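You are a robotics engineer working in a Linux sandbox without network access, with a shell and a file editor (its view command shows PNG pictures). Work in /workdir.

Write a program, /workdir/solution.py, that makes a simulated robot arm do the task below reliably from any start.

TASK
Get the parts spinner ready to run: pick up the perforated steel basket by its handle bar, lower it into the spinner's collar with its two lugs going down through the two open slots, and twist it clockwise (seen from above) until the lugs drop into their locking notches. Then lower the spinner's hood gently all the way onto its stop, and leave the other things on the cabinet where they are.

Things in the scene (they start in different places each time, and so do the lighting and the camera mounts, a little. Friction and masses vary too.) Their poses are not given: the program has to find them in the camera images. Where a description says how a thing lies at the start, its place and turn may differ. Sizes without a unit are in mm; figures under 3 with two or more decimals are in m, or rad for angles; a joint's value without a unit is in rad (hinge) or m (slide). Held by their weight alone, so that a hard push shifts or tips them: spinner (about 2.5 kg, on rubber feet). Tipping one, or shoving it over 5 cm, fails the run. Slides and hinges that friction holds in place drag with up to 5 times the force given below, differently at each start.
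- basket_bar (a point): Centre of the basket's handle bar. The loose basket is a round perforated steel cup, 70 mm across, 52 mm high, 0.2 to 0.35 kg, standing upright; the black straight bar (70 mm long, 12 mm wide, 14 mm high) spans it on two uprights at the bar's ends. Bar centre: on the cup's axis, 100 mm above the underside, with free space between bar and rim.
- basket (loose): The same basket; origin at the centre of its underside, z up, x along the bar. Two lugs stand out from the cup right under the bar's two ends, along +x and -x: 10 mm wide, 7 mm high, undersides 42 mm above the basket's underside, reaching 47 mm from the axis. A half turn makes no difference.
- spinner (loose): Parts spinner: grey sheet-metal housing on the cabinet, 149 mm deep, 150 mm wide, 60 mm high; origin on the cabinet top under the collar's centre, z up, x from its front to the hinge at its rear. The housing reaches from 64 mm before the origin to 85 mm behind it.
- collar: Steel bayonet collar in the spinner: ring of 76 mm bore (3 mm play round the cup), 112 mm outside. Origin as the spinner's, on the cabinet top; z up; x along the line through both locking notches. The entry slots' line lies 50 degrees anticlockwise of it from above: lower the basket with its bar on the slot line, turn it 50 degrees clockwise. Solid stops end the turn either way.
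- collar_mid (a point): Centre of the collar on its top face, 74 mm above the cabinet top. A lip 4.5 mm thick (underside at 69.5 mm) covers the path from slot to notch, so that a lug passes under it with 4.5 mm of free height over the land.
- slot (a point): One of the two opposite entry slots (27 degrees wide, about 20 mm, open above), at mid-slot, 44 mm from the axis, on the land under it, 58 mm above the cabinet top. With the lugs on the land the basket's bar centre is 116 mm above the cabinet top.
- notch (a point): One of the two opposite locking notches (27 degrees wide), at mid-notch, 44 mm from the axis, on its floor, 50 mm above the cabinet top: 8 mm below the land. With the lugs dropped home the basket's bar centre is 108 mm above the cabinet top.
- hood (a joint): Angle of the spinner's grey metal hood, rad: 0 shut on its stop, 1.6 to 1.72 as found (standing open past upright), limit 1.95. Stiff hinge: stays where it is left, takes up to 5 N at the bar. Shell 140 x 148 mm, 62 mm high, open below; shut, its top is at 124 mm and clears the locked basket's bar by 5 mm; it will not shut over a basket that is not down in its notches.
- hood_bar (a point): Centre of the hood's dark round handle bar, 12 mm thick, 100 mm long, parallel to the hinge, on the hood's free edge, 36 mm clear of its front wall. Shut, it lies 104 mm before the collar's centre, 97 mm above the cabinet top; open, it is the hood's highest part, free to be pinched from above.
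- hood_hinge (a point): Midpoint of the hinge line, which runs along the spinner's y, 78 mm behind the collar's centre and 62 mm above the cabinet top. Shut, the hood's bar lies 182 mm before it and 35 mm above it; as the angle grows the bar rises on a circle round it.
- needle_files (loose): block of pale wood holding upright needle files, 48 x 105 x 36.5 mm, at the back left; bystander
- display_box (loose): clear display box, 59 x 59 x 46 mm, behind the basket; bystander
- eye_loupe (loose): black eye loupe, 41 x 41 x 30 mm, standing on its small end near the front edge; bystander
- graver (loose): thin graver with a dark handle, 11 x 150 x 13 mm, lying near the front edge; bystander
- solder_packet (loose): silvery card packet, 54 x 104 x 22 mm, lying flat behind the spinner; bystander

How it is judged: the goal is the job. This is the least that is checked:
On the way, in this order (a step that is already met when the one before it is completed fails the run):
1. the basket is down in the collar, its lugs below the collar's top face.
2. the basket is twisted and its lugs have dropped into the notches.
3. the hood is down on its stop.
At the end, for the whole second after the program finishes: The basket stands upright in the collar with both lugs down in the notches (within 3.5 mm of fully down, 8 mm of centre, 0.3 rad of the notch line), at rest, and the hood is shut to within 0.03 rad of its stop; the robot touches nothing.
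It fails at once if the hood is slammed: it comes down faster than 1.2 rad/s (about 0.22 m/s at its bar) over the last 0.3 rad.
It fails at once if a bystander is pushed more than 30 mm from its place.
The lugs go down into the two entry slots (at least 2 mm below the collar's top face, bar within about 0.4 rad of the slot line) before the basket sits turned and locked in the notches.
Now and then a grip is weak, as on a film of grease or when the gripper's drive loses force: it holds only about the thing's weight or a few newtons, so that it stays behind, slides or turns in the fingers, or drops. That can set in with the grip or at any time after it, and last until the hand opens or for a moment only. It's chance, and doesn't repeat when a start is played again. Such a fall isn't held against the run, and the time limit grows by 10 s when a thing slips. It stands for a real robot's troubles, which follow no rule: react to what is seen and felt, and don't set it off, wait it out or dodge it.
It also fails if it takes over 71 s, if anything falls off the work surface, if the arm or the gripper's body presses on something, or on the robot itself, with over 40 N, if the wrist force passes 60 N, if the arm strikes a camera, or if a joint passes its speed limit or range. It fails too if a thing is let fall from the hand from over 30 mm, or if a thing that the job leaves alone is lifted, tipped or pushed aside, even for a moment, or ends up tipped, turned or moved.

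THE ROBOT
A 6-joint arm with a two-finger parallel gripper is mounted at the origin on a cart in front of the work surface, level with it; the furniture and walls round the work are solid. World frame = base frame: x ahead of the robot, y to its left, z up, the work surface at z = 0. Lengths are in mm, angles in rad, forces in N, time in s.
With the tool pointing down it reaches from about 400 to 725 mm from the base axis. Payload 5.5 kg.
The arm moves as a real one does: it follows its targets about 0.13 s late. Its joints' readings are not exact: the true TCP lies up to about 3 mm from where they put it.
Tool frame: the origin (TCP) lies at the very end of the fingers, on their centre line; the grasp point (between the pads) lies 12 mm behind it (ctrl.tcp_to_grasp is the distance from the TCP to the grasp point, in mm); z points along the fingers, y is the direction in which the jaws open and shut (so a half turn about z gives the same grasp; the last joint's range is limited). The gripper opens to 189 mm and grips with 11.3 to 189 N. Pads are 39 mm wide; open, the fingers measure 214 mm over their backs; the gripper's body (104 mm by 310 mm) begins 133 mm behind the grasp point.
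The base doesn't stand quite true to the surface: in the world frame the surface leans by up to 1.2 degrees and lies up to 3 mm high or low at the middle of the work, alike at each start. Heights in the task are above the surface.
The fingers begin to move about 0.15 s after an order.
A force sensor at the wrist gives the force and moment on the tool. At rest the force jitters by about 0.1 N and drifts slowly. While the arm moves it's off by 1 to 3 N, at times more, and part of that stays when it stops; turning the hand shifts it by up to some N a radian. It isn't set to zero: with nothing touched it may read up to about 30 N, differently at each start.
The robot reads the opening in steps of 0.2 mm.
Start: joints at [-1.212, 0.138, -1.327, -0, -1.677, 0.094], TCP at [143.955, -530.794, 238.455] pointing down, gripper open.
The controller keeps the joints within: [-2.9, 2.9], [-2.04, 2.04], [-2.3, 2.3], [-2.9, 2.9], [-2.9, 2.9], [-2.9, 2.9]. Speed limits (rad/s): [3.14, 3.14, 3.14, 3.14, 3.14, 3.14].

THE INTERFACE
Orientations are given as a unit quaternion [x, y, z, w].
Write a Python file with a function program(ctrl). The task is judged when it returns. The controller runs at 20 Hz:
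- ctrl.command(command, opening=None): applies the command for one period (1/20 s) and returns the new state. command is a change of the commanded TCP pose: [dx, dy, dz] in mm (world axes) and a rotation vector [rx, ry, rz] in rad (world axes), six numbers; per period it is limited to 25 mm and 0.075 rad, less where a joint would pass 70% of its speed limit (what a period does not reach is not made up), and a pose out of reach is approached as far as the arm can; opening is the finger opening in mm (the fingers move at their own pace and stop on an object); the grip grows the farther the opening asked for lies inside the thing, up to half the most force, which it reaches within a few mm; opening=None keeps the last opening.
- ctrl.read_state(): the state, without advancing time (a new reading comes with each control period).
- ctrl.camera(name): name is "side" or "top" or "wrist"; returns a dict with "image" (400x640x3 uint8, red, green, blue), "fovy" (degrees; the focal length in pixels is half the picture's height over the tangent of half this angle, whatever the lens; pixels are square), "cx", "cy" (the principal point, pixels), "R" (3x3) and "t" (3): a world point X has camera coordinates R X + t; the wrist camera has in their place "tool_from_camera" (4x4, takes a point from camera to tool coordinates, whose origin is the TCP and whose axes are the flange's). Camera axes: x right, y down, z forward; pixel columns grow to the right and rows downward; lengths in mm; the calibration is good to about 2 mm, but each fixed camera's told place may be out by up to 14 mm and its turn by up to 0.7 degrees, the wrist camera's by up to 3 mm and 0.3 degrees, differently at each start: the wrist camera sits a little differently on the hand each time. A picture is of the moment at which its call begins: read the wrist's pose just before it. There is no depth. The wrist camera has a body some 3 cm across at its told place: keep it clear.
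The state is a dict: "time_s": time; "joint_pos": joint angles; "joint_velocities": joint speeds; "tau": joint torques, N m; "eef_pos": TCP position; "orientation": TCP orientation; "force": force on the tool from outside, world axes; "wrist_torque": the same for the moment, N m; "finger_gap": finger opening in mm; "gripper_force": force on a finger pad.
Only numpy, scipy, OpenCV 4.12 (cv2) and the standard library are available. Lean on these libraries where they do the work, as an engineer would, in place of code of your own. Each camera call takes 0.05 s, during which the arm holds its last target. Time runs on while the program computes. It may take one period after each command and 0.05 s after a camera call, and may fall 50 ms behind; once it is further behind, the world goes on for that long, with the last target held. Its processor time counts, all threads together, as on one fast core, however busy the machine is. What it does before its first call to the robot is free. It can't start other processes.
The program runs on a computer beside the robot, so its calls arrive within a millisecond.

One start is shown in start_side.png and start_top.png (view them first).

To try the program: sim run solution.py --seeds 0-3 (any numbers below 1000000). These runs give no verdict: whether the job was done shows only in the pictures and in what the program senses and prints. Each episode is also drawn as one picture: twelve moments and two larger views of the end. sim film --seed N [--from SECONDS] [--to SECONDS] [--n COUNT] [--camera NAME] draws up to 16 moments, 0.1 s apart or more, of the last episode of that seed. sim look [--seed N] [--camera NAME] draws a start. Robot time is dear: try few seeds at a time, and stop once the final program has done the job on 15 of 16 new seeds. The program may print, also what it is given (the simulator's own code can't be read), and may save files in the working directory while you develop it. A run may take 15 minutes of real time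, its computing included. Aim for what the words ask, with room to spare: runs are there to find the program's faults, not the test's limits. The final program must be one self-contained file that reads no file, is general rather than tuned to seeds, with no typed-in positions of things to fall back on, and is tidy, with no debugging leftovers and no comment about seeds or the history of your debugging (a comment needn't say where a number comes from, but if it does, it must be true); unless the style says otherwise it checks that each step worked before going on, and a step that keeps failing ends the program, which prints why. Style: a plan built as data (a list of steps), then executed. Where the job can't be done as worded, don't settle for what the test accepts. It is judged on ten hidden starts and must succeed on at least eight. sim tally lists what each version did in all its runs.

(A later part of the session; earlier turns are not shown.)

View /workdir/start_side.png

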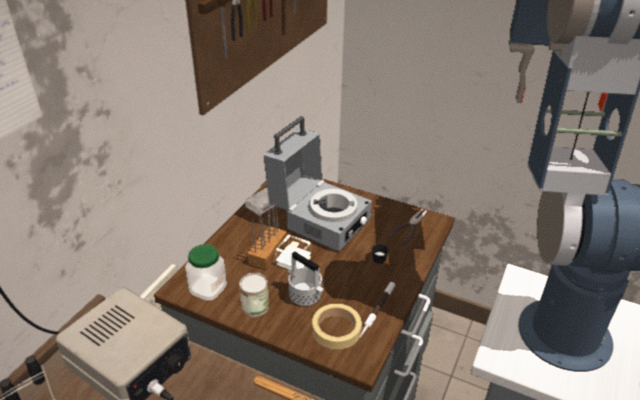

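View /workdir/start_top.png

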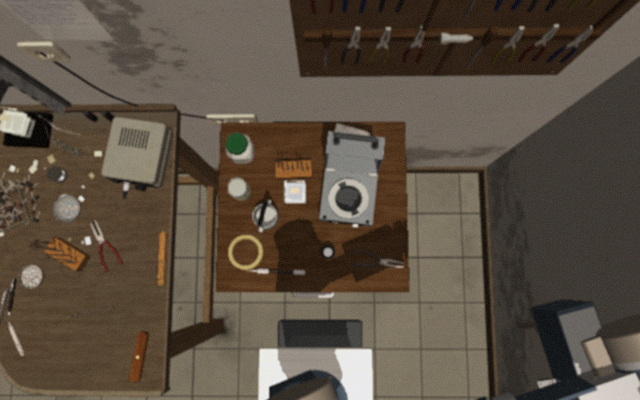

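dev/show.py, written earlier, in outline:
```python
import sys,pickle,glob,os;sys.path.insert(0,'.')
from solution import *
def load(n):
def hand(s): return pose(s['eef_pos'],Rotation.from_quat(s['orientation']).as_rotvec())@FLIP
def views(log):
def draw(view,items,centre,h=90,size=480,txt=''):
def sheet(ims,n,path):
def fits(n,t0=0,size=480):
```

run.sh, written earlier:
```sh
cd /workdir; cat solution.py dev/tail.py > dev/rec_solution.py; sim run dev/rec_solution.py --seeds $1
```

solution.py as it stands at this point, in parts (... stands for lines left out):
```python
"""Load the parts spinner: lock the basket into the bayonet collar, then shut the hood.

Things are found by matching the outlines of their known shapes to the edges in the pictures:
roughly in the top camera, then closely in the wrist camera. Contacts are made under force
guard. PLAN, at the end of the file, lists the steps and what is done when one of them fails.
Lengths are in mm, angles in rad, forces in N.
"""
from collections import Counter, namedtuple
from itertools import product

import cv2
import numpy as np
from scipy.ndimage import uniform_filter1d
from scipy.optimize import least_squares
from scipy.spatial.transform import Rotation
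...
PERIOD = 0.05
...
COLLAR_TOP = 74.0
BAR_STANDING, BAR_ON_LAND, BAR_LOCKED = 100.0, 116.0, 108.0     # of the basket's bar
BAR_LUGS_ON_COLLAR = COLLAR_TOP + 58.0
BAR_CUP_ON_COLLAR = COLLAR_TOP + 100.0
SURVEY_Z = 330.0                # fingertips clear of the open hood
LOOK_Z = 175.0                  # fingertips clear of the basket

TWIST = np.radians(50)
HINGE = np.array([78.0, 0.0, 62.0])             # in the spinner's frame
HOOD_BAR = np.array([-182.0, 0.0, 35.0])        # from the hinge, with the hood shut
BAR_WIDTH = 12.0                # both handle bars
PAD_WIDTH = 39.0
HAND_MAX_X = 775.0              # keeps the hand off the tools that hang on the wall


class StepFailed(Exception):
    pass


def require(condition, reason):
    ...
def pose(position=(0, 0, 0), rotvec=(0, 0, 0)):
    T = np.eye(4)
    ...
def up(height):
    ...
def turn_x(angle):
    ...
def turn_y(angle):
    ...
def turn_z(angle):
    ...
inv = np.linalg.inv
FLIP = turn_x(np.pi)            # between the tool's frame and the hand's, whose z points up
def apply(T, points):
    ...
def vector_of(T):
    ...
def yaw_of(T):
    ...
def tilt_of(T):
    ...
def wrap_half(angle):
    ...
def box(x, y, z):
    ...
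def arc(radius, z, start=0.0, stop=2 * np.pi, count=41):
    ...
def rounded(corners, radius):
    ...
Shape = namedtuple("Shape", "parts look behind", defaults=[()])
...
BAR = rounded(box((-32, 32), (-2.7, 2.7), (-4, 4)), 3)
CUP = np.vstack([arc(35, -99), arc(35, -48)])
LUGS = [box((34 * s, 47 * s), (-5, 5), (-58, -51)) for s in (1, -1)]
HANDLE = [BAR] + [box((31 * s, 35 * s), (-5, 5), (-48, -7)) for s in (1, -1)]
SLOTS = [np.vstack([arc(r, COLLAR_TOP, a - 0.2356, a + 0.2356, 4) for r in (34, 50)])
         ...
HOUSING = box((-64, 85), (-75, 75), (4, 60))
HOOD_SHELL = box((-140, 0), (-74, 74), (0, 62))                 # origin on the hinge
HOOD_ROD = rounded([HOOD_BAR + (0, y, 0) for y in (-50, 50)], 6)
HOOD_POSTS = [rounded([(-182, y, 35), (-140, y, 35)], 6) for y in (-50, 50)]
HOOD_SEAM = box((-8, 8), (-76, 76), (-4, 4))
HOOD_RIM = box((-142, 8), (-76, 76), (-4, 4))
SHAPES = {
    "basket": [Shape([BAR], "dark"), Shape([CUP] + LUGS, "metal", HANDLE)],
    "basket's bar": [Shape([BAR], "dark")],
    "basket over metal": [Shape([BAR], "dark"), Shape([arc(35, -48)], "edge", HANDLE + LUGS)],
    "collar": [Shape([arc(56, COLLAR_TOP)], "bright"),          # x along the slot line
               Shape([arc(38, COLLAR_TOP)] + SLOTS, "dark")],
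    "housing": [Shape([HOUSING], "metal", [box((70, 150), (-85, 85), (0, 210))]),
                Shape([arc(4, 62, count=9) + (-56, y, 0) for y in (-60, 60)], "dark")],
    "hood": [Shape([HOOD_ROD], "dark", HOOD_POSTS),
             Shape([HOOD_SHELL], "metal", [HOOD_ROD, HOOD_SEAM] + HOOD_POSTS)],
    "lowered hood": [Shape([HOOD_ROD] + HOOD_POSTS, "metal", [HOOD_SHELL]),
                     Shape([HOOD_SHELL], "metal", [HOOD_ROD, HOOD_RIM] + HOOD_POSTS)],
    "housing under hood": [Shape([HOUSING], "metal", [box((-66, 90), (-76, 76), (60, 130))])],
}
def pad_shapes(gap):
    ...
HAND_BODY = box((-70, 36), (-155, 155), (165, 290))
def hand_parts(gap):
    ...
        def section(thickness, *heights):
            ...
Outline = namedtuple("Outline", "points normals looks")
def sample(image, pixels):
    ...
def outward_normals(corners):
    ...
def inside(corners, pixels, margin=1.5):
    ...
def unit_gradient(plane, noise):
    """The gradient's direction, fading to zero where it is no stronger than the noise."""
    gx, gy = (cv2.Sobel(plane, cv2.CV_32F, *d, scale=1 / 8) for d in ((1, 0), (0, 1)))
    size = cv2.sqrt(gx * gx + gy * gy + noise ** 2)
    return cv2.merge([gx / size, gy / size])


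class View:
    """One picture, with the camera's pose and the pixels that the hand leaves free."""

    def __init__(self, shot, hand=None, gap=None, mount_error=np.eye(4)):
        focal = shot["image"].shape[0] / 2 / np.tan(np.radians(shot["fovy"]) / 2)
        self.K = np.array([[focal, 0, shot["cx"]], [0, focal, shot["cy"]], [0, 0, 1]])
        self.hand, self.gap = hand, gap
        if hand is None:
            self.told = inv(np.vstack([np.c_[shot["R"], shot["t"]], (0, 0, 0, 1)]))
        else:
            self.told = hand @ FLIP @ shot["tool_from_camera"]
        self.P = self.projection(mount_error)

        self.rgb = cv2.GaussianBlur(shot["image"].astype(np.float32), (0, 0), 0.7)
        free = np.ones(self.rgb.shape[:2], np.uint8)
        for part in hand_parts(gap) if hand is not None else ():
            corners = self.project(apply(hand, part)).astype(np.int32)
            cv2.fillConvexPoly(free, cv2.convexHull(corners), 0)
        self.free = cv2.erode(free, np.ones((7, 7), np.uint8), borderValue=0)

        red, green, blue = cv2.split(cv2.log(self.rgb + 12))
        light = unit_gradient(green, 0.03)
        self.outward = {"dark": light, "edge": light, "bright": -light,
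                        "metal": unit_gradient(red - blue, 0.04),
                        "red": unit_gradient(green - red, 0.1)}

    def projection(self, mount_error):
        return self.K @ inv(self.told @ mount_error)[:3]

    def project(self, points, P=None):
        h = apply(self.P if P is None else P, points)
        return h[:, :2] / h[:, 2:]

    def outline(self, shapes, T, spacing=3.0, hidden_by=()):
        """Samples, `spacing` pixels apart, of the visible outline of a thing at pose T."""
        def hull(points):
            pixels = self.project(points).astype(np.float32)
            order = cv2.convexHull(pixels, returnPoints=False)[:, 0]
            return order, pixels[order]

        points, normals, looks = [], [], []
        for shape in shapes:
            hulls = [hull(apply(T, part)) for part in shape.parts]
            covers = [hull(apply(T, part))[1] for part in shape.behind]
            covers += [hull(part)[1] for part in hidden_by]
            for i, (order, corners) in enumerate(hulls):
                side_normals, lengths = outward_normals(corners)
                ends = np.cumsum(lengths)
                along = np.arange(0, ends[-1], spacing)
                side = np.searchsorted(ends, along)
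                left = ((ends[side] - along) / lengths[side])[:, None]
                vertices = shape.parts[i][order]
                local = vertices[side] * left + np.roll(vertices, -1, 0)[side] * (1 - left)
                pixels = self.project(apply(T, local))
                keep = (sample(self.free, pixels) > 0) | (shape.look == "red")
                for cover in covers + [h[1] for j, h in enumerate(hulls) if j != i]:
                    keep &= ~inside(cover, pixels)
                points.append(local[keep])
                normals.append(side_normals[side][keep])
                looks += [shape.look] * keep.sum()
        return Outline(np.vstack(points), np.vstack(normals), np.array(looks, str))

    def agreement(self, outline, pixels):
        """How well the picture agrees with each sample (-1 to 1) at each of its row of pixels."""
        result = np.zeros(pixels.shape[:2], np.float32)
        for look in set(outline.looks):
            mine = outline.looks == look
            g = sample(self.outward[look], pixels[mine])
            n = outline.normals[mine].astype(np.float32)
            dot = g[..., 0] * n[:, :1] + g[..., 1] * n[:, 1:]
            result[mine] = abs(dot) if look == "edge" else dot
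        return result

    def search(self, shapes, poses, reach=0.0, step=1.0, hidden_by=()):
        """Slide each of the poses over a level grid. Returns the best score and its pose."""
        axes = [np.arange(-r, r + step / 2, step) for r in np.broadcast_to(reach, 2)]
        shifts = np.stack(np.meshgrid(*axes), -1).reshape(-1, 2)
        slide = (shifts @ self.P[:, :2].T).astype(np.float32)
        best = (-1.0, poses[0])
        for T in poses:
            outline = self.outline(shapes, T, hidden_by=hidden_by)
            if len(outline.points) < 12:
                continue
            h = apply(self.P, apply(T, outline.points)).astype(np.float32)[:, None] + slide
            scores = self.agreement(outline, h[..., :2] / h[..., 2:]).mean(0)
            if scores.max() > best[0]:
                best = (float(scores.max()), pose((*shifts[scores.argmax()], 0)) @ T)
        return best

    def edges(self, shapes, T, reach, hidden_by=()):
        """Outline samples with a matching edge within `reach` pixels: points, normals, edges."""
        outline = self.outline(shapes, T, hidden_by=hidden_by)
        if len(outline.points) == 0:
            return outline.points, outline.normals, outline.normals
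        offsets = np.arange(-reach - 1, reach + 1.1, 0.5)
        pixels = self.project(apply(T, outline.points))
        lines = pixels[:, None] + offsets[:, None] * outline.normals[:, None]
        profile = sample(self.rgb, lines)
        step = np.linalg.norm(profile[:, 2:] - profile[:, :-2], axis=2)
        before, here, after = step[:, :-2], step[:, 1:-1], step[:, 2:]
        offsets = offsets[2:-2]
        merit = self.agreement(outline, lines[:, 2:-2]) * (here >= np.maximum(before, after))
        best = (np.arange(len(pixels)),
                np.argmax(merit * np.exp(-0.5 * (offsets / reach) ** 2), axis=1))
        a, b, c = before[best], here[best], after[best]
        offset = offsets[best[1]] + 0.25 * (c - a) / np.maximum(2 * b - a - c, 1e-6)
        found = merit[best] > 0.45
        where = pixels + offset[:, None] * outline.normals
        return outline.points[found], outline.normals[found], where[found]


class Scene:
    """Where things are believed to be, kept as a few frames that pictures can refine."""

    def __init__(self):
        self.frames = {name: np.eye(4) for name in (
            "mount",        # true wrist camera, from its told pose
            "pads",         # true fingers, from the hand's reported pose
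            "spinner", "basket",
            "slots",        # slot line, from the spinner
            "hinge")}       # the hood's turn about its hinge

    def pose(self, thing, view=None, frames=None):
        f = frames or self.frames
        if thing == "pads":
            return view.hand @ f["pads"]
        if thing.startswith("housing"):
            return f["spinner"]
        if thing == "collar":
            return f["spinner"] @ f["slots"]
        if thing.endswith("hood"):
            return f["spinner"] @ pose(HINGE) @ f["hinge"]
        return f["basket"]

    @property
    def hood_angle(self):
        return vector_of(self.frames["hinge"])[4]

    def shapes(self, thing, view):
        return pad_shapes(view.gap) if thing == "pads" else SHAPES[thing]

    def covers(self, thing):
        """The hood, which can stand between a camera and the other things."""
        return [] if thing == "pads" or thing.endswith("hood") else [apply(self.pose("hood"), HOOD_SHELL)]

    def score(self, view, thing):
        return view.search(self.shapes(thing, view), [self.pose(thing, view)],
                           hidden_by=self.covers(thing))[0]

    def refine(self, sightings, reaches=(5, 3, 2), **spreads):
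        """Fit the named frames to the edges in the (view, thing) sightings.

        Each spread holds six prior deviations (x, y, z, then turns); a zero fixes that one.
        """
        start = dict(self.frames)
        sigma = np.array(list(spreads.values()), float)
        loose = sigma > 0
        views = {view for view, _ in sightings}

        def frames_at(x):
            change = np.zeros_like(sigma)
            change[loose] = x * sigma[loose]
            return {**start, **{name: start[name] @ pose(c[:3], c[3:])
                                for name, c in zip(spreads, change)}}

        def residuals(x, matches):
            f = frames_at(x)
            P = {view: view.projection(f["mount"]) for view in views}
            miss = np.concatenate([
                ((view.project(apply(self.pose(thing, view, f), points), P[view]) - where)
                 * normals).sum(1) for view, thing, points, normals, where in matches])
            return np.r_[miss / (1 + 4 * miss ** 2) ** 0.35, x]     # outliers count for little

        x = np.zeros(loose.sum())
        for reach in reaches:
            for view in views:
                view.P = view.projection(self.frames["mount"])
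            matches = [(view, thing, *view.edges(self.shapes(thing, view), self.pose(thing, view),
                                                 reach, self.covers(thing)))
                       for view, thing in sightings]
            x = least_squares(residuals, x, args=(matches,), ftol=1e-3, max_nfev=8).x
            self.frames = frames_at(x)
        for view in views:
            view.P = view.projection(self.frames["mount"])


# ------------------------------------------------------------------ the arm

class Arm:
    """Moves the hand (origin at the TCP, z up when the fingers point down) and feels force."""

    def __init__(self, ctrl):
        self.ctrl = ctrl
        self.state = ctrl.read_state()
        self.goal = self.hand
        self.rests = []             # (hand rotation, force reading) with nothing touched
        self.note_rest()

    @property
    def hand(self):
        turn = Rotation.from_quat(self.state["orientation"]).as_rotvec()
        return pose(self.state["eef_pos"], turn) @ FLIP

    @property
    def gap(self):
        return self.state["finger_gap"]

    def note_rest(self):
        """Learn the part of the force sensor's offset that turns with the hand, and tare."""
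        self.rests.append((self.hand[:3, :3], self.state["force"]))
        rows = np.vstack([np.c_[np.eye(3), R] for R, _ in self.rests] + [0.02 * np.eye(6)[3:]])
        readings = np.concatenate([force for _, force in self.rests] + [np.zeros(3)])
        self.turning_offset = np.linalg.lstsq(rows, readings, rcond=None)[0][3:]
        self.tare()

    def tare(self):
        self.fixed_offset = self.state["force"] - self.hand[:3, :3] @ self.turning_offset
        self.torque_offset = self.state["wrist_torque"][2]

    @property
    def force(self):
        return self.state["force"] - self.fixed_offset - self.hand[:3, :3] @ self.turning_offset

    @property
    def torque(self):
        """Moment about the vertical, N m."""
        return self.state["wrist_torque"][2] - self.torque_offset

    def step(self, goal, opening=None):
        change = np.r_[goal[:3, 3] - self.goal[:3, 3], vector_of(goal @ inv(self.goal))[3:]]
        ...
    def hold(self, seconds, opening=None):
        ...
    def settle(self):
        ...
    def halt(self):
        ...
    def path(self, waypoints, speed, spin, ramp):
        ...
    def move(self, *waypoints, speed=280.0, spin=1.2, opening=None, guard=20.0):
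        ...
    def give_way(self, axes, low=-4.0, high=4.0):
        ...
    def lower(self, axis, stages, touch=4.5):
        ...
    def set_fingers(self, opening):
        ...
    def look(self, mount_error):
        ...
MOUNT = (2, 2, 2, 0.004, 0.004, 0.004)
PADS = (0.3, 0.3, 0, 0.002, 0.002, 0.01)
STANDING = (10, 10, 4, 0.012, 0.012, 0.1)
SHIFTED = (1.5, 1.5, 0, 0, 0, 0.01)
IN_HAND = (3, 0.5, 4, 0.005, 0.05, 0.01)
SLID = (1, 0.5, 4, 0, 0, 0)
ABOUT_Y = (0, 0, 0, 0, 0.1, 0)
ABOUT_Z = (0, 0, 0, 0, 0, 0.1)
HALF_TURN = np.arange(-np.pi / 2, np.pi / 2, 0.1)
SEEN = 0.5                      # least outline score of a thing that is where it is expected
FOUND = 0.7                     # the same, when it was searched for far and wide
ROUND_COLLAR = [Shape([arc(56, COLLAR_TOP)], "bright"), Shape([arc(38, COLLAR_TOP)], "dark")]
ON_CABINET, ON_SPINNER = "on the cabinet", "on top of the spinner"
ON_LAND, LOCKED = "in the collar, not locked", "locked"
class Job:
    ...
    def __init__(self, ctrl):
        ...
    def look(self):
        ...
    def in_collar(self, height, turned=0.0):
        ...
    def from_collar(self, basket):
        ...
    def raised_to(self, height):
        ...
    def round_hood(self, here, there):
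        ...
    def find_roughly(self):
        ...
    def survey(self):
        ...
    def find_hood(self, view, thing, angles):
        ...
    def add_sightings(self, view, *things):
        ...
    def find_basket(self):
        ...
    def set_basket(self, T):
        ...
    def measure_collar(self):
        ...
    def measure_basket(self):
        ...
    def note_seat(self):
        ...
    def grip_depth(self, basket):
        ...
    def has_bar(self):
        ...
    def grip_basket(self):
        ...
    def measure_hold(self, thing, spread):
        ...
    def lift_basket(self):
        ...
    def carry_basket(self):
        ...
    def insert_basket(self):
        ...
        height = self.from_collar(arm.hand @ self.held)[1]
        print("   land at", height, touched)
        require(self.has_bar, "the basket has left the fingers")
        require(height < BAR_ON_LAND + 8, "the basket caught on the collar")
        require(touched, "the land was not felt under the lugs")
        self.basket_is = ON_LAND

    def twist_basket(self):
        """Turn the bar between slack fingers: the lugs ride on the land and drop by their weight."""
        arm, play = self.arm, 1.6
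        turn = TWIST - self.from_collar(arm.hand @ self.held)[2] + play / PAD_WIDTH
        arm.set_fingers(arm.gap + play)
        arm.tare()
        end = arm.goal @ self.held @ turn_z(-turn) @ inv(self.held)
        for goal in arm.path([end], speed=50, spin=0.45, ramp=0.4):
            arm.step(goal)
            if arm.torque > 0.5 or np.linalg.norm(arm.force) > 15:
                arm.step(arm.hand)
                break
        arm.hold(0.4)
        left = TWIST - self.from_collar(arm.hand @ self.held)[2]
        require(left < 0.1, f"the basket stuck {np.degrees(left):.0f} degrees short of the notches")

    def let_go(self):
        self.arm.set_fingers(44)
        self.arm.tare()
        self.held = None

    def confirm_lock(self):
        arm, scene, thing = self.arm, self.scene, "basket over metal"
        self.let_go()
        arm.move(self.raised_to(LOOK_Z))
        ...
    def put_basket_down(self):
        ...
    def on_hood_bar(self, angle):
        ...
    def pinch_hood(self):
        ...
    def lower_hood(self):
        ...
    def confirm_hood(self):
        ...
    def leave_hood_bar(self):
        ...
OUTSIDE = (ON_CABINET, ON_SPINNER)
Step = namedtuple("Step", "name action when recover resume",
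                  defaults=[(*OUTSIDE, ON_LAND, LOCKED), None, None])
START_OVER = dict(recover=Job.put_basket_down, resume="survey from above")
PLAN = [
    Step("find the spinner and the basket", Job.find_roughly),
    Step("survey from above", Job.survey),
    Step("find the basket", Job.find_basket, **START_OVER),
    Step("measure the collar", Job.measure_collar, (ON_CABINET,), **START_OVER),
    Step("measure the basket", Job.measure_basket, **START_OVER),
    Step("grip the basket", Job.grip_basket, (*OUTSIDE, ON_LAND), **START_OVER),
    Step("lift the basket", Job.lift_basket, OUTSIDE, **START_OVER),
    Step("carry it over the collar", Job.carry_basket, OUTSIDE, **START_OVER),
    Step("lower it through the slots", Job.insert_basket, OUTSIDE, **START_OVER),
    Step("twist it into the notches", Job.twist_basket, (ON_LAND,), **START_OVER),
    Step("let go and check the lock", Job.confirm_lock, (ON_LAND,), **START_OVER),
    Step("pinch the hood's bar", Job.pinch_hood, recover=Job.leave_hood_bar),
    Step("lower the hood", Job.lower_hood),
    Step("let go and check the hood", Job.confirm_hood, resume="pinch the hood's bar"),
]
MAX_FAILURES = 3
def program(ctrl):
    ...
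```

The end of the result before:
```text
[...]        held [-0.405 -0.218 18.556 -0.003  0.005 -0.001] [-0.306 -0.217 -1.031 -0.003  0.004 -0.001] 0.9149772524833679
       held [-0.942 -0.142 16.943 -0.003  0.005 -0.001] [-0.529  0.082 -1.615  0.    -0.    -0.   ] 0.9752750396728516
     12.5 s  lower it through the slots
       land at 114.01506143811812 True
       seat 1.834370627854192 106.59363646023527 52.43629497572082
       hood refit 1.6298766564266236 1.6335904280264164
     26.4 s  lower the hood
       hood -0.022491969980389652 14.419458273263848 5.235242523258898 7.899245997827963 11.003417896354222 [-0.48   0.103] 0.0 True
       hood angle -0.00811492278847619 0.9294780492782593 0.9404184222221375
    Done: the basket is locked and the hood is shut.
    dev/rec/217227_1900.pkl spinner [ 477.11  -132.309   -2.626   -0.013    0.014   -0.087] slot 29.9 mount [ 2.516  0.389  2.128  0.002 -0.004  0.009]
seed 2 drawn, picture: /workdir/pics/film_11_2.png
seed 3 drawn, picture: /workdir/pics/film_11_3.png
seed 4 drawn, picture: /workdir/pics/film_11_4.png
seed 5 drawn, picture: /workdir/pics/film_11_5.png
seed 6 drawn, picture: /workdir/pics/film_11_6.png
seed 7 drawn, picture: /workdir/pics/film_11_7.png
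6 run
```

```bash
cd /workdir; python3 - <<'E'
import sys;sys.path.insert(0,'dev')
from show import *
a=fits('dev/rec/217192_1862.pkl',10,380)
sheet(a,5,'dev/v.png')
E
python3 dev/show.py dev/rec/217192_1862.pkl 17.0 22 3; echo; python3 dev/show.py dev/rec/217192_1862.pkl 29.8 32.5 3;echo; python3 dev/show.py dev/rec/217177_1861.pkl 26.2 33.5 5
```

View /workdir/dev/v.png

```text
17.00 [ 486.89 -122.53   98.28] [-0.02  0.18 -1.13] yaw 26.3 F [0. 0. 0.] T 0.00 gap 11.6 gf 94
17.15 [ 486.88 -122.53   97.39] [-0.02  0.18 -1.12] yaw 26.3 F [ 0.09 -0.55 -0.05] T 0.01 gap 11.6 gf 94
17.30 [ 486.87 -122.53   96.51] [-0.01  0.18 -1.12] yaw 26.3 F [-0.06 -0.12  0.09] T -0.01 gap 11.6 gf 94
17.45 [ 486.86 -122.54   95.63] [-0.02  0.18 -1.12] yaw 26.3 F [-0.38 -0.03 -0.42] T 0.00 gap 11.6 gf 94
17.60 [ 486.84 -122.54   94.75] [-0.01  0.18 -1.12] yaw 26.3 F [-0.33 -0.18 -0.66] T -0.01 gap 11.6 gf 94
17.75 [ 487.04 -122.58   94.26] [-0.07  0.01  0.08] yaw 26.3 F [-0.31  0.89  6.87] T -0.05 gap 11.4 gf 94
17.90 [ 487.04 -122.58   94.25] [-0.07  0.01  0.08] yaw 26.3 F [-0.7   0.77  7.37] T -0.05 gap 11.4 gf 94
18.05 [ 487.04 -122.6    94.24] [-0.07  0.03  0.1 ] yaw 26.4 F [0.42 0.82 2.49] T -0.01 gap 12.8 gf 0
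18.20 [ 486.98 -122.8    94.23] [-0.01  0.23  0.1 ] yaw 26.3 F [-0.46 -0.33  2.03] T 0.01 gap 12.8 gf 0
18.35 [ 486.98 -122.8    94.23] [-0.01  0.23  0.1 ] yaw 25.1 F [-0.44  0.64  2.44] T -0.02 gap 12.8 gf 0
18.50 [ 486.98 -122.8    94.23] [-0.    0.23  0.1 ] yaw 22.6 F [ 0.41 -0.64  2.01] T -0.01 gap 13.1 gf 0
18.65 [ 486.9  -123.38   94.31] [0.08 0.81 0.03] yaw 19.1 F [-0.65  0.07  1.2 ] T -0.04 gap 13.1 gf 0
18.80 [ 486.86 -123.77   94.36] [ 0.14  1.19 -0.02] yaw 15.2 F [-0.24  0.63  1.49] T -0.08 gap 13.1 gf 0
18.95 [ 486.81 -124.17   94.41] [ 0.2   1.59 -0.08] yaw 11.3 F [-0.17  1.33  1.37] T -0.12 gap 13.1 gf 0
19.10 [ 486.76 -124.57   94.47] [ 0.26  1.99 -0.14] yaw 7.4 F [-0.46  0.92  1.14] T -0.16 gap 13.1 gf 0
19.25 [ 486.72 -124.96   94.53] [ 0.31  2.37 -0.19] yaw 3.5 F [-0.38  0.97  1.84] T -0.19 gap 13.1 gf 0
19.40 [ 486.78 -124.95   94.59] [ 0.26  2.36 -0.25] yaw -0.4 F [-0.88  1.47  2.27] T -0.24 gap 13.1 gf 0
19.55 [ 486.4  -124.9    94.27] [0.65 2.31 0.07] yaw -4.3 F [0.16 1.96 3.55] T -0.28 gap 13.1 gf 1
19.70 [ 486.24 -124.9    94.15] [0.82 2.31 0.18] yaw -8.1 F [-0.55  2.67  3.34] T -0.32 gap 13.1 gf 1
19.85 [ 486.17 -124.92   94.1 ] [0.9  2.32 0.23] yaw -12.0 F [-0.33  2.51  3.44] T -0.35 gap 13.1 gf 1
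20.00 [ 486.11 -124.91   94.06] [0.97 2.31 0.28] yaw -15.9 F [0.1  1.8  2.18] T -0.42 gap 13.1 gf 0
20.15 [ 486.12 -124.79   94.06] [0.96 2.18 0.27] yaw -19.7 F [-1.51  3.08  1.58] T -0.44 gap 13.1 gf 1
20.30 [ 486.21 -124.57   94.08] [0.88 1.96 0.25] yaw -23.0 F [-0.78  3.6   0.85] T -0.49 gap 13.1 gf 0
20.45 [ 486.29 -124.33   94.07] [0.81 1.72 0.26] yaw -25.1 F [-0.47  4.76  4.64] T -0.49 gap 13.1 gf 1
20.60 [ 486.28 -123.76   93.82] [0.82 1.15 0.52] yaw -25.9 F [-0.05  2.31  1.82] T -0.54 gap 13.1 gf 0
20.75 [ 486.61 -123.24   94.28] [0.49 0.63 0.06] yaw -26.0 F [-0.27  1.85  1.78] T -0.54 gap 12.8 gf 0
20.90 [ 486.89 -122.99   94.59] [ 0.21  0.38 -0.25] yaw -26.0 F [-0.48  2.07  1.86] T -0.53 gap 12.8 gf 0
21.05 [ 487.01 -122.91   94.72] [ 0.09  0.3  -0.38] yaw -26.0 F [-0.62  2.11  2.32] T -0.53 gap 12.8 gf 0
21.20 [ 487.09 -122.88   94.77] [ 0.    0.27 -0.44] yaw -26.0 F [0.01 2.03 2.3 ] T -0.54 gap 39.8 gf 0
21.35 [ 487.11 -122.88   94.79] [-0.01  0.27 -0.45] yaw -26.0 F [-0.31  2.39  2.17] T -0.54 gap 43.7 gf 0
21.50 [ 486.99 -122.86   95.38] [ 0.1   0.25 10.95] yaw -26.0 F [2.15 2.17 2.04] T -0.54 gap 44.0 gf 0
21.65 [ 483.95 -122.47  109.26] [ 3.15 -0.14 26.6 ] yaw -26.0 F [-0.87  2.1   0.1 ] T -0.53 gap 44.0 gf 0
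21.80 [ 485.17 -122.68  139.7 ] [ 1.93  0.07 24.73] yaw -26.0 F [1.19 3.28 4.24] T -0.52 gap 44.0 gf 0
21.95 [ 485.69 -122.77  163.96] [ 1.41  0.16 11.04] yaw -26.1 F [0.39 1.43 3.92] T -0.54 gap 44.0 gf 0

29.82 [ 490.83 -125.29  108.01] [ -0.35  -0.09 -11.  ] yaw -26.0 F [0. 0. 0.] T 0.00 gap 44.0 gf 0
29.97 [ 490.36 -125.35   96.35] [-0.06 -0.06 -5.04] yaw -26.0 F [ 1.57 -0.17 -0.03] T -0.02 gap 44.0 gf 0
30.12 [ 490.26 -125.41   92.09] [ 0.03 -0.   -0.96] yaw -26.0 F [0.87 0.45 0.79] T -0.01 gap 44.0 gf 0
30.27 [ 490.39 -125.47   91.67] [-0.09  0.05 -0.54] yaw -26.0 F [0.79 0.03 1.46] T -0.01 gap 44.0 gf 0
30.42 [ 490.4  -125.47   91.62] [-0.1   0.06 -0.5 ] yaw -26.0 F [0.73 0.17 1.08] T -0.02 gap 37.5 gf 0
30.57 [ 490.38 -125.47   91.59] [-0.08  0.06 -0.47] yaw -26.0 F [ 1.45 -0.06 -0.23] T -0.01 gap 11.6 gf 94
30.72 [ 490.37 -125.47   91.58] [-0.07  0.05 -0.46] yaw -26.0 F [ 0.91  0.1  -0.54] T -0.02 gap 11.6 gf 94
30.87 [ 490.37 -125.47   91.59] [-0.07  0.06 -0.47] yaw -26.0 F [0.6  0.52 1.36] T -0.01 gap 13.1 gf 0
31.02 [ 490.38 -125.47   91.59] [-0.08  0.06 -0.47] yaw -26.0 F [1.1  0.08 1.34] T -0.01 gap 13.1 gf 0
31.17 [ 490.38 -125.47   91.59] [-0.08  0.06 -0.47] yaw -26.0 F [0.81 0.12 1.44] T -0.02 gap 13.1 gf 0
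31.32 [ 490.38 -125.47   91.59] [-0.08  0.06 -0.47] yaw -26.1 F [0.83 0.07 1.26] T -0.02 gap 13.1 gf 0
31.47 [ 490.38 -125.47   91.59] [-0.08  0.06 -0.47] yaw -26.1 F [0.86 0.04 1.13] T -0.01 gap 13.1 gf 0
31.62 [ 490.38 -125.47   91.59] [-0.08  0.06 -0.47] yaw -26.1 F [0.68 0.26 1.06] T -0.02 gap 13.1 gf 0
31.77 [ 490.38 -125.47   91.59] [-0.08  0.06 -0.47] yaw -26.1 F [ 0.76 -0.02  1.35] T -0.02 gap 13.1 gf 0
31.92 [ 490.38 -125.47   91.59] [-0.08  0.06 -0.47] yaw -26.1 F [0.74 0.03 1.37] T -0.00 gap 19.8 gf 0
32.07 [ 490.38 -125.47   91.59] [-0.08  0.06 -0.47] yaw -26.1 F [0.8  0.23 1.27] T -0.02 gap 42.5 gf 0
32.22 [ 490.38 -125.47   91.59] [-0.08  0.06  1.53] yaw -26.1 F [1.01 0.09 1.35] T -0.02 gap 44.0 gf 0
32.37 [ 487.55 -125.07   92.35] [ 2.75 -0.34 18.77] yaw -26.1 F [-0.23  0.48 -2.85] T -0.01 gap 44.0 gf 0

26.23 [ 674.49 -139.76  215.4 ] [-0.21 -0.65 -0.55] yaw -97.1 F [0. 0. 0.] T 0.00 gap 36.1 gf 0
26.48 [ 674.47 -139.85  215.35] [-0.19 -0.56 -0.5 ] yaw -97.1 F [-0.01  0.11 -0.1 ] T -0.01 gap 19.0 gf 0
26.73 [ 674.34 -140.47  215.32] [-0.06  0.05 -0.48] yaw -97.1 F [-0.33 -0.31 -0.22] T 0.00 gap 14.3 gf 0
26.98 [ 674.7  -140.58  215.43] [-1.51  0.31 -0.27] yaw -97.1 F [ 0.28  0.33 -0.95] T 0.19 gap 11.4 gf 25
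27.23 [ 673.33 -140.42  215.77] [-9.19  1.31  1.76] yaw -97.1 F [ 9.98 -1.09  5.89] T 0.21 gap 11.4 gf 25
27.48 [ 660.33 -138.85  219.28] [-14.6    2.08   1.64] yaw -97.1 F [11.06 -0.45  9.28] T 0.27 gap 11.4 gf 28
27.73 [ 639.46 -136.33  223.23] [-17.1    2.5   -0.64] yaw -97.1 F [10.72  2.76 17.89] T 0.38 gap 11.4 gf 31
27.98 [ 615.48 -133.42  223.26] [-16.54   2.5   -1.89] yaw -97.2 F [ 7.06  2.33 17.86] T 0.32 gap 11.4 gf 25
28.23 [ 591.31 -130.47  220.05] [-15.47   2.39  -2.76] yaw -97.1 F [ 4.9   2.22 16.81] T 0.32 gap 11.1 gf 16
28.48 [ 567.81 -127.6   213.99] [-14.41   2.24  -3.58] yaw -97.1 F [ 3.18  4.32 13.36] T 0.30 gap 10.9 gf 11
28.73 [ 545.44 -124.87  205.21] [-13.47   2.09  -4.38] yaw -97.1 F [4.05 2.43 8.71] T 0.24 gap 10.9 gf 11
28.98 [ 524.54 -122.31  193.93] [-12.68   1.9   -5.24] yaw -97.1 F [4.95 1.85 5.06] T 0.20 gap 10.9 gf 11
29.23 [ 504.62 -119.89  180.62] [-11.21   1.61  -6.41] yaw -97.1 F [ 2.97 -0.75  6.78] T 0.15 gap 10.9 gf 11
29.48 [ 484.9  -117.47  164.9 ] [-7.55  1.01 -7.06] yaw -97.1 F [ 9.92 -2.11 -2.36] T 0.13 gap 10.9 gf 11
29.73 [ 470.35 -115.91  148.66] [-5.46  0.81 -6.94] yaw -97.1 F [5.05 2.03 2.54] T 0.21 gap 10.9 gf 12
29.98 [ 459.29 -114.71  133.15] [-4.08  0.64 -6.52] yaw -97.1 F [4.64 0.3  2.13] T 0.22 gap 10.9 gf 12
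30.23 [ 451.41 -113.87  119.76] [-3.16  0.52 -6.37] yaw -97.1 F [5.8  2.22 2.  ] T 0.22 gap 10.9 gf 12
30.48 [ 446.47 -113.37  109.59] [-2.5   0.43 -6.28] yaw -97.1 F [5.83 1.32 2.44] T 0.22 gap 10.9 gf 12
30.73 [ 442.85 -113.01  100.88] [-1.68  0.34 -5.05] yaw -97.1 F [5.32 2.07 2.98] T 0.20 gap 10.9 gf 11
30.98 [ 440.46 -112.78   94.42] [-1.17  0.28 -4.11] yaw -97.1 F [4.24 1.52 3.1 ] T 0.20 gap 10.9 gf 11
31.23 [ 438.83 -112.64   89.58] [-0.81  0.25 -3.33] yaw -97.1 F [4.5  2.04 3.02] T 0.18 gap 10.9 gf 11
31.48 [ 437.54 -112.55   85.4 ] [-0.38  0.23 -2.12] yaw -97.1 F [4.4  3.56 2.51] T 0.17 gap 10.9 gf 11
31.73 [ 436.79 -112.49   82.8 ] [-0.24  0.22 -1.73] yaw -97.1 F [4.11 3.22 3.34] T 0.16 gap 10.9 gf 11
31.98 [ 436.23 -112.44   80.73] [-0.2   0.22 -1.68] yaw -97.1 F [3.78 3.77 2.83] T 0.16 gap 10.9 gf 11
32.23 [ 435.66 -112.4    78.53] [-0.14  0.25 -1.5 ] yaw -97.1 F [3.35 4.01 3.47] T 0.16 gap 10.9 gf 11
32.48 [ 435.14 -112.34   76.4 ] [-0.09  0.29 -1.4 ] yaw -97.1 F [2.24 3.52 3.72] T 0.15 gap 10.9 gf 11
32.73 [ 434.66 -112.28   74.34] [-0.08  0.27 -1.38] yaw -97.1 F [1.91 3.48 3.62] T 0.15 gap 10.9 gf 11
32.98 [ 434.23 -112.22   72.3 ] [-0.05  0.23 -1.37] yaw -97.1 F [1.23 3.58 3.91] T 0.15 gap 10.9 gf 11
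33.23 [ 433.9  -112.19   70.54] [ 0.03 -0.    0.16] yaw -97.1 F [-1.19  3.67 13.37] T 0.16 gap 10.9 gf 11
33.48 [ 433.76 -112.55   70.48] [0.17 0.37 0.22] yaw -97.2 F [ 0.16  0.31 -0.55] T -0.01 gap 27.7 gf 0
```

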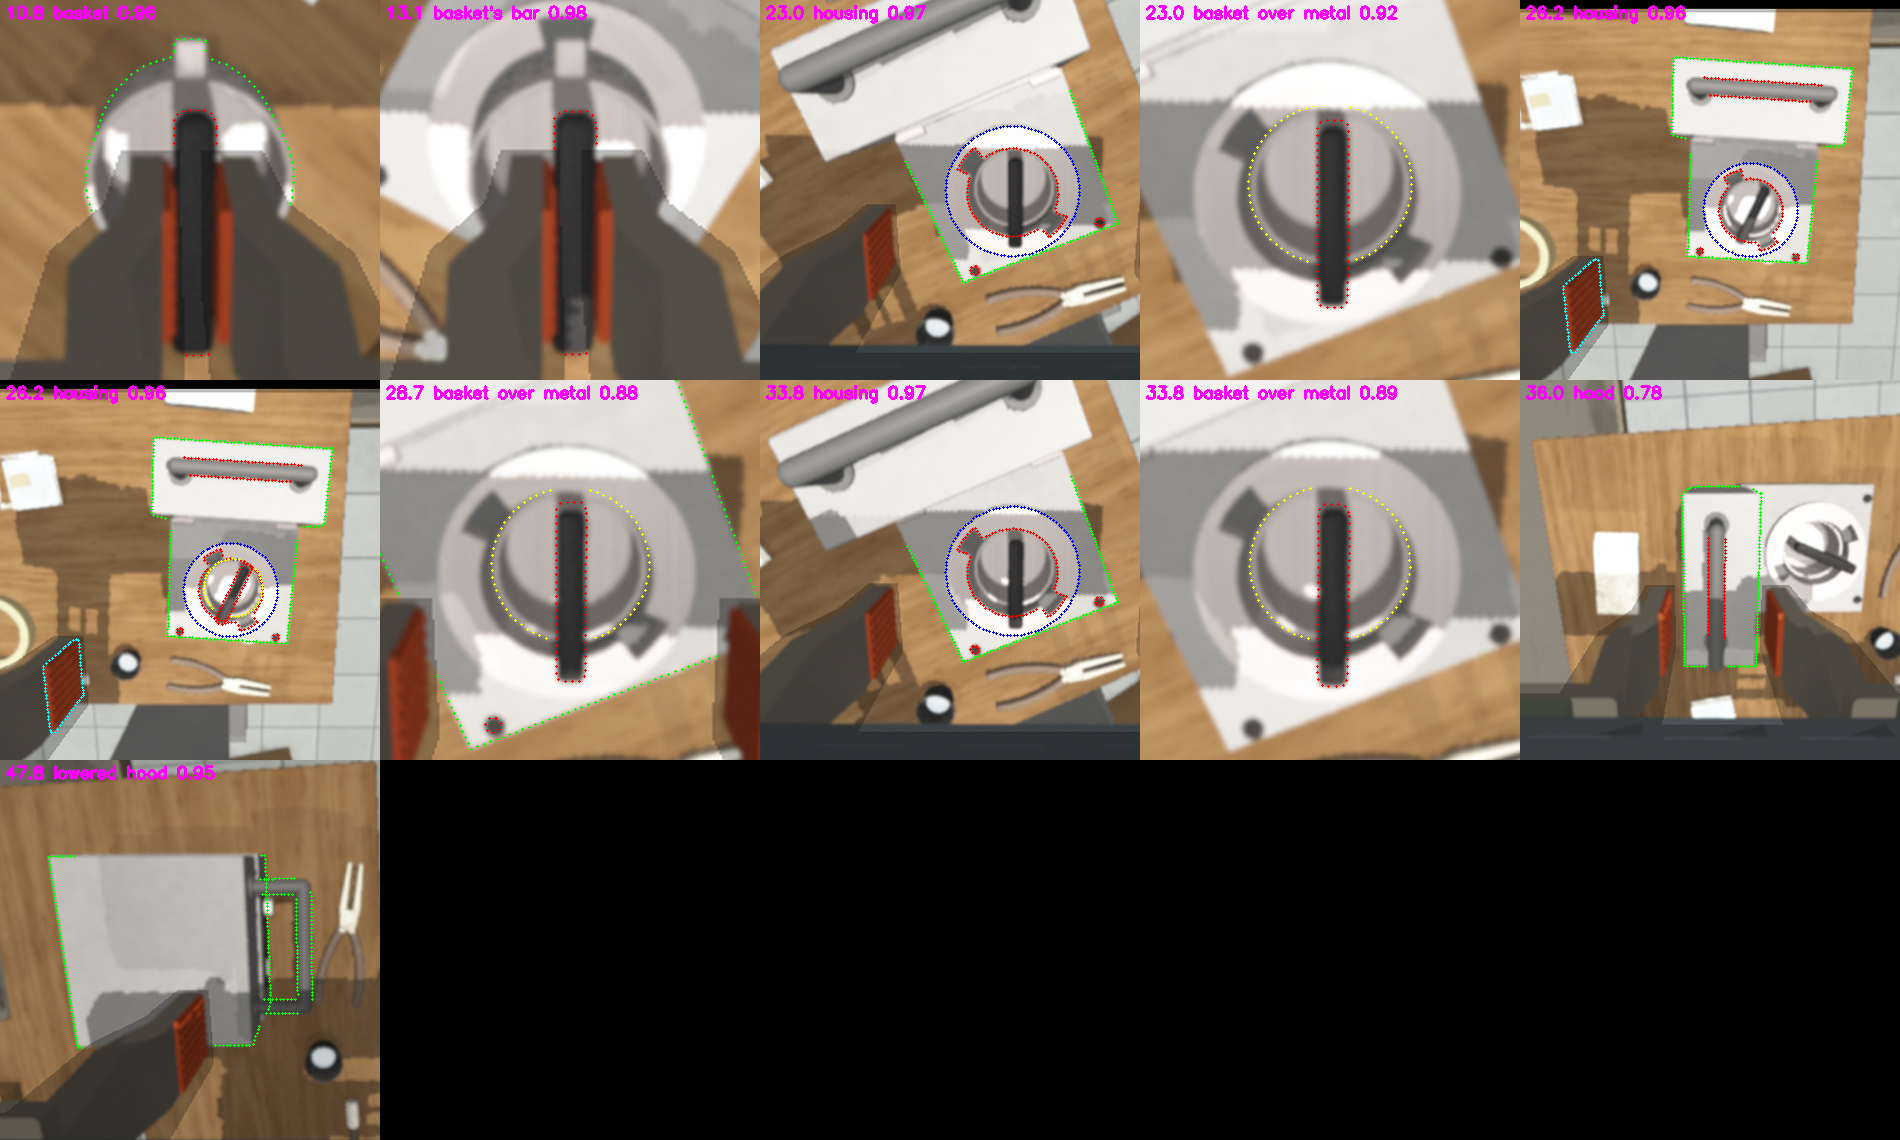

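```bash
cd /workdir; python3 - <<'E'
s=open('solution.py').read()
def rep(a,b):
    global s
    assert s.count(a)==1,(s.count(a),a)
    s=s.replace(a,b)
a=s.index('    def twist_basket');b=s.index('    def let_go')
s=s[:a]+'''    def twist_basket(self):
        """Turn the bar between slack fingers: the lugs ride on the land and drop by their weight."""
        arm = self.arm
        turn = TWIST - self.from_collar(arm.hand @ self.held)[2]
        end = arm.goal @ self.held @ turn_z(-turn) @ inv(self.held)
        arm.set_fingers(BAR_WIDTH + 1.2)
        arm.tare()
        torques = deque(maxlen=5)   # the reading drifts as the hand turns: watch for a jump
        for goal in arm.path([end], speed=50, spin=0.45, ramp=0.4):
            arm.step(goal)
            torques.append(arm.state["wrist_torque"][2])
            if torques[-1] - torques[0] > 0.35 or np.linalg.norm(arm.force) > 15:
                arm.step(arm.hand)
                break
        arm.hold(0.5)
        left = TWIST - self.from_collar(arm.hand @ self.held)[2]
        require(left < 0.1, f"the basket stuck {np.degrees(left):.0f} degrees short of the notches")
        arm.set_fingers(BAR_WIDTH - 1)      # a light pinch centres the lugs over the notches

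'''+s[b:]
rep('''        self.torque_offset = self.state["wrist_torque"][2]
''','')
rep('''    @property
    def torque(self):
        """Moment about the vertical, N m."""
        return self.state["wrist_torque"][2] - self.torque_offset

''','')
rep("PAD_WIDTH = 39.0\n","")
rep("Counter, namedtuple","Counter, deque, namedtuple")
open('solution.py','w').write(s)
E
bash dev/run.sh 8-15 | grep -vE "s  (find the|survey|measure|let go|pinch|twist|carry|lift|lower)|table score|refit|printed|drawn"
```

```text
seed 8: ran (38.99 s, 2.14 s of it while the program computed)
  peaks (forces smoothed over 0.04 s; joint_speed as a share of its limit): {'wrist_N': 17.27, 'joint_speed': 0.4}
      8.4 s  grip the basket
       held [-0.617  0.07  16.339 -0.001  0.003  0.001] [-0.728  0.07  -3.175 -0.001  0.002  0.001] 0.949424147605896
       held [-1.13   0.071 14.597 -0.001  0.003  0.001] [-0.508  0.003 -1.743 -0.    -0.    -0.   ] 0.9838464260101318
       land at 115.41744200098162 True
       seat 1.3871539698409274 107.66598270335628 50.69717866513603
       hood -0.04376226034336191 12.444560171398631 5.017274927517546 8.014141914379143 12.495505660772324 [-0.028  0.102] 0.025 True
       hood angle -0.016786263665826768 0.9035021662712097 0.914245069026947
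    Done: the basket is locked and the hood is shut.
    dev/rec/217397_2021.pkl spinner [ 479.067 -166.781   -2.658   -0.008    0.02     0.092] slot 30.1 mount [ 2.162 -1.082  2.045 -0.001 -0.004  0.001]
seed 9: ran (38.66 s, 1.76 s of it while the program computed)
  peaks (forces smoothed over 0.04 s; joint_speed as a share of its limit): {'wrist_N': 15.31, 'joint_speed': 0.48}
      8.2 s  grip the basket
       held [-0.909 -0.034 19.947  0.002 -0.004 -0.005] [-0.89  -0.034  0.417  0.003 -0.005 -0.005] 0.9369133114814758
       held [-1.083 -0.337 18.302  0.002 -0.004 -0.005] [-0.18  -0.308 -1.643 -0.    -0.    -0.   ] 0.9666744470596313
       land at 114.90692037695793 True
       seat 1.7029766003940723 108.360058139433 50.60918150861453
       hood -0.029671826619894957 10.981138357876015 5.2940833888400665 7.699439572696861 11.40918682445772 [-1.782  0.935] 0.225 True
       hood angle -0.02113485213615907 0.8959709405899048 0.8953797221183777
    Done: the basket is locked and the hood is shut.
    dev/rec/217400_2022.pkl spinner [561.278 -98.545  -3.489  -0.009   0.018   0.079] slot 29.9 mount [ 0.675 -0.541  2.471 -0.003 -0.004  0.008]
seed 10: ran (38.6 s, 1.75 s of it while the program computed)
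  peaks (forces smoothed over 0.04 s; joint_speed as a share of its limit): {'wrist_N': 18.2, 'joint_speed': 0.48}
      8.1 s  grip the basket
       held [-1.034 -0.163 19.532  0.002 -0.002 -0.004] [-0.964 -0.163  0.008  0.002 -0.003 -0.004] 0.9438014030456543
       held [-1.174 -0.261 19.266  0.002 -0.002 -0.004] [-0.14  -0.099 -0.266 -0.     0.     0.   ] 0.9583523869514465
       land at 113.59162582467371 True
       seat 1.1387698105945574 106.12915399999224 50.33207522577395
       hood -0.027372604174683672 11.49606199617897 4.028916237123852 7.082899782179169 11.08835220336914 [-1.744 -0.739] 0.2 True
       hood angle -0.013678056636914909 0.91280198097229 0.9111799597740173
    Done: the basket is locked and the hood is shut.
    dev/rec/217395_2024.pkl spinner [ 543.229 -107.083   -2.896   -0.011    0.013   -0.11 ] slot 29.8 mount [ 3.554 -0.994 -0.497  0.001 -0.001  0.009]
seed 11: ran (48.22 s, 3.47 s of it while the program computed)
  peaks (forces smoothed over 0.04 s; joint_speed as a share of its limit): {'wrist_N': 20.12, 'joint_speed': 0.39}
      8.1 s  grip the basket
       held [-1.274 -0.159 -4.328 -0.002  0.009 -0.001] [ -1.301  -0.16  -11.83   -0.002   0.008  -0.001] 0.9592106342315674
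             failed: the basket slides in the fingers
     18.3 s  grip the basket
       held [-0.381  0.077  7.272  0.     0.004 -0.002] [-0.417  0.077 -0.226 -0.     0.003 -0.003] 0.9589320421218872
       held [-0.737  0.078  5.223  0.     0.004 -0.002] [-0.348  0.    -2.051 -0.     0.     0.   ] 0.9455448985099792
       land at 115.13518906689498 True
       seat 1.4293242181578176 104.98658661935096 50.39970269744588
       hood -0.03569019717132645 14.042810961464982 5.560716959432848 8.92728188096385 10.950673073530197 [0.    2.228] 0.1 True
       hood angle -0.01948920013975508 0.9338763356208801 0.9386983513832092
    Done: the basket is locked and the hood is shut.
    dev/rec/217422_2026.pkl spinner [ 512.78  -100.789   -2.477   -0.013    0.017   -0.145] slot 29.9 mount [ 0.975 -1.7    0.114  0.    -0.006  0.006]
seed 12: ran (39.36 s, 2.16 s of it while the program computed)
  peaks (forces smoothed over 0.04 s; joint_speed as a share of its limit): {'wrist_N': 17.07, 'joint_speed': 0.4}
      8.5 s  grip the basket
       held [-0.894 -0.264 16.725  0.     0.012 -0.004] [-0.236 -0.265 -2.874  0.     0.01  -0.003] 0.9405103325843811
       held [-1.074 -0.37  16.367  0.     0.012 -0.004] [-0.175 -0.107 -0.36  -0.     0.     0.   ] 0.9615905284881592
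       land at 112.97365951004703 True
       seat 0.8791270252217716 107.17314820381812 50.44883454067113
       hood -0.028906611083568942 11.483099332884697 5.242576738440867 8.66895772746906 10.672356435479742 [-0.649 -0.308] 0.2 True
       hood angle -0.017707433996593316 0.8071587085723877 0.8153343200683594
    Done: the basket is locked and the hood is shut.
    dev/rec/217456_2058.pkl spinner [ 548.285 -154.823   -2.5     -0.01     0.016   -0.113] slot 30.4 mount [ 1.556  0.697  3.622  0.002 -0.     0.006]
seed 13: ran (39.33 s, 2.13 s of it while the program computed)
  peaks (forces smoothed over 0.04 s; joint_speed as a share of its limit): {'wrist_N': 15.2, 'joint_speed': 0.54}
      8.6 s  grip the basket
       held [-0.505 -0.097 19.925  0.001 -0.    -0.004] [-0.594 -0.097  0.383  0.002 -0.001 -0.005] 0.9127013683319092
       held [-1.171 -0.199 19.071  0.001 -0.    -0.004] [-0.667 -0.107 -0.853  0.    -0.    -0.   ] 0.975299060344696
       land at 113.56990269967552 True
       seat 1.4305040964549434 107.04857419156262 50.23758606326831
       hood -0.029885508858903887 10.811381731286462 5.417976471812871 9.070593348583625 10.567956474405946 [-0.12   0.107] 0.17500000000000002 True
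       hood angle -0.01595924153145325 0.801291286945343 0.7877058386802673
    Done: the basket is locked and the hood is shut.
    dev/rec/217461_2062.pkl spinner [ 545.704 -165.543   -2.573   -0.01     0.015   -0.076] slot 29.7 mount [ 0.262 -0.451  2.852 -0.002 -0.004  0.006]
seed 14: ran (38.38 s, 1.98 s of it while the program computed)
  peaks (forces smoothed over 0.04 s; joint_speed as a share of its limit): {'wrist_N': 20.19, 'joint_speed': 0.54}
      8.3 s  grip the basket
       held [-0.451 -0.073 19.856  0.    -0.001 -0.003] [-0.495 -0.074  0.305  0.001 -0.002 -0.003] 0.9413644671440125
       held [-0.475 -0.207 19.811  0.    -0.001 -0.003] [-0.024 -0.133 -0.045 -0.     0.     0.   ] 0.9295423030853271
       land at 114.38022302051469 True
       seat 1.998942332088169 106.68671495112251 50.33615234447473
       hood -0.021101293136261242 10.436268578585155 4.204885041612616 7.078857246011659 11.353370943688788 [-2.683  1.479] 0.225 True
       hood angle -0.018003125460599567 0.8301663994789124 0.8205231428146362
    Done: the basket is locked and the hood is shut.
    dev/rec/217462_2076.pkl spinner [ 559.852 -119.256   -2.926   -0.011    0.012    0.103] slot 29.9 mount [ 0.651 -1.065  1.655 -0.    -0.     0.007]
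seed 15: ran (40.18 s, 2.48 s of it while the program computed)
  peaks (forces smoothed over 0.04 s; joint_speed as a share of its limit): {'wrist_N': 21.07, 'joint_speed': 0.41}
      9.1 s  grip the basket
       held [ 0.067  0.02  17.561 -0.002  0.016  0.001] [ 0.03   0.02  -1.982 -0.002  0.015  0.002] 0.9438865780830383
       held [-0.151  0.123 16.849 -0.002  0.016  0.001] [-0.206  0.104 -0.715  0.    -0.    -0.   ] 0.9498698711395264
       land at 114.73596180110451 True
       seat 0.8911138512634433 107.88832771032209 50.685192588866286
       hood -0.053474485118501995 14.707680925552589 5.953508287535568 8.40394612943047 10.618527308106422 [-0.414 -0.484] 0.25 True
       hood angle -0.01623698212666455 0.8626614809036255 0.9144928455352783
    Done: the basket is locked and the hood is shut.
    dev/rec/217487_2084.pkl spinner [559.707 -81.397  -3.536  -0.011   0.02   -0.151] slot 30.1 mount [ 3.459  0.224  3.409  0.003 -0.     0.006]
8 run
```

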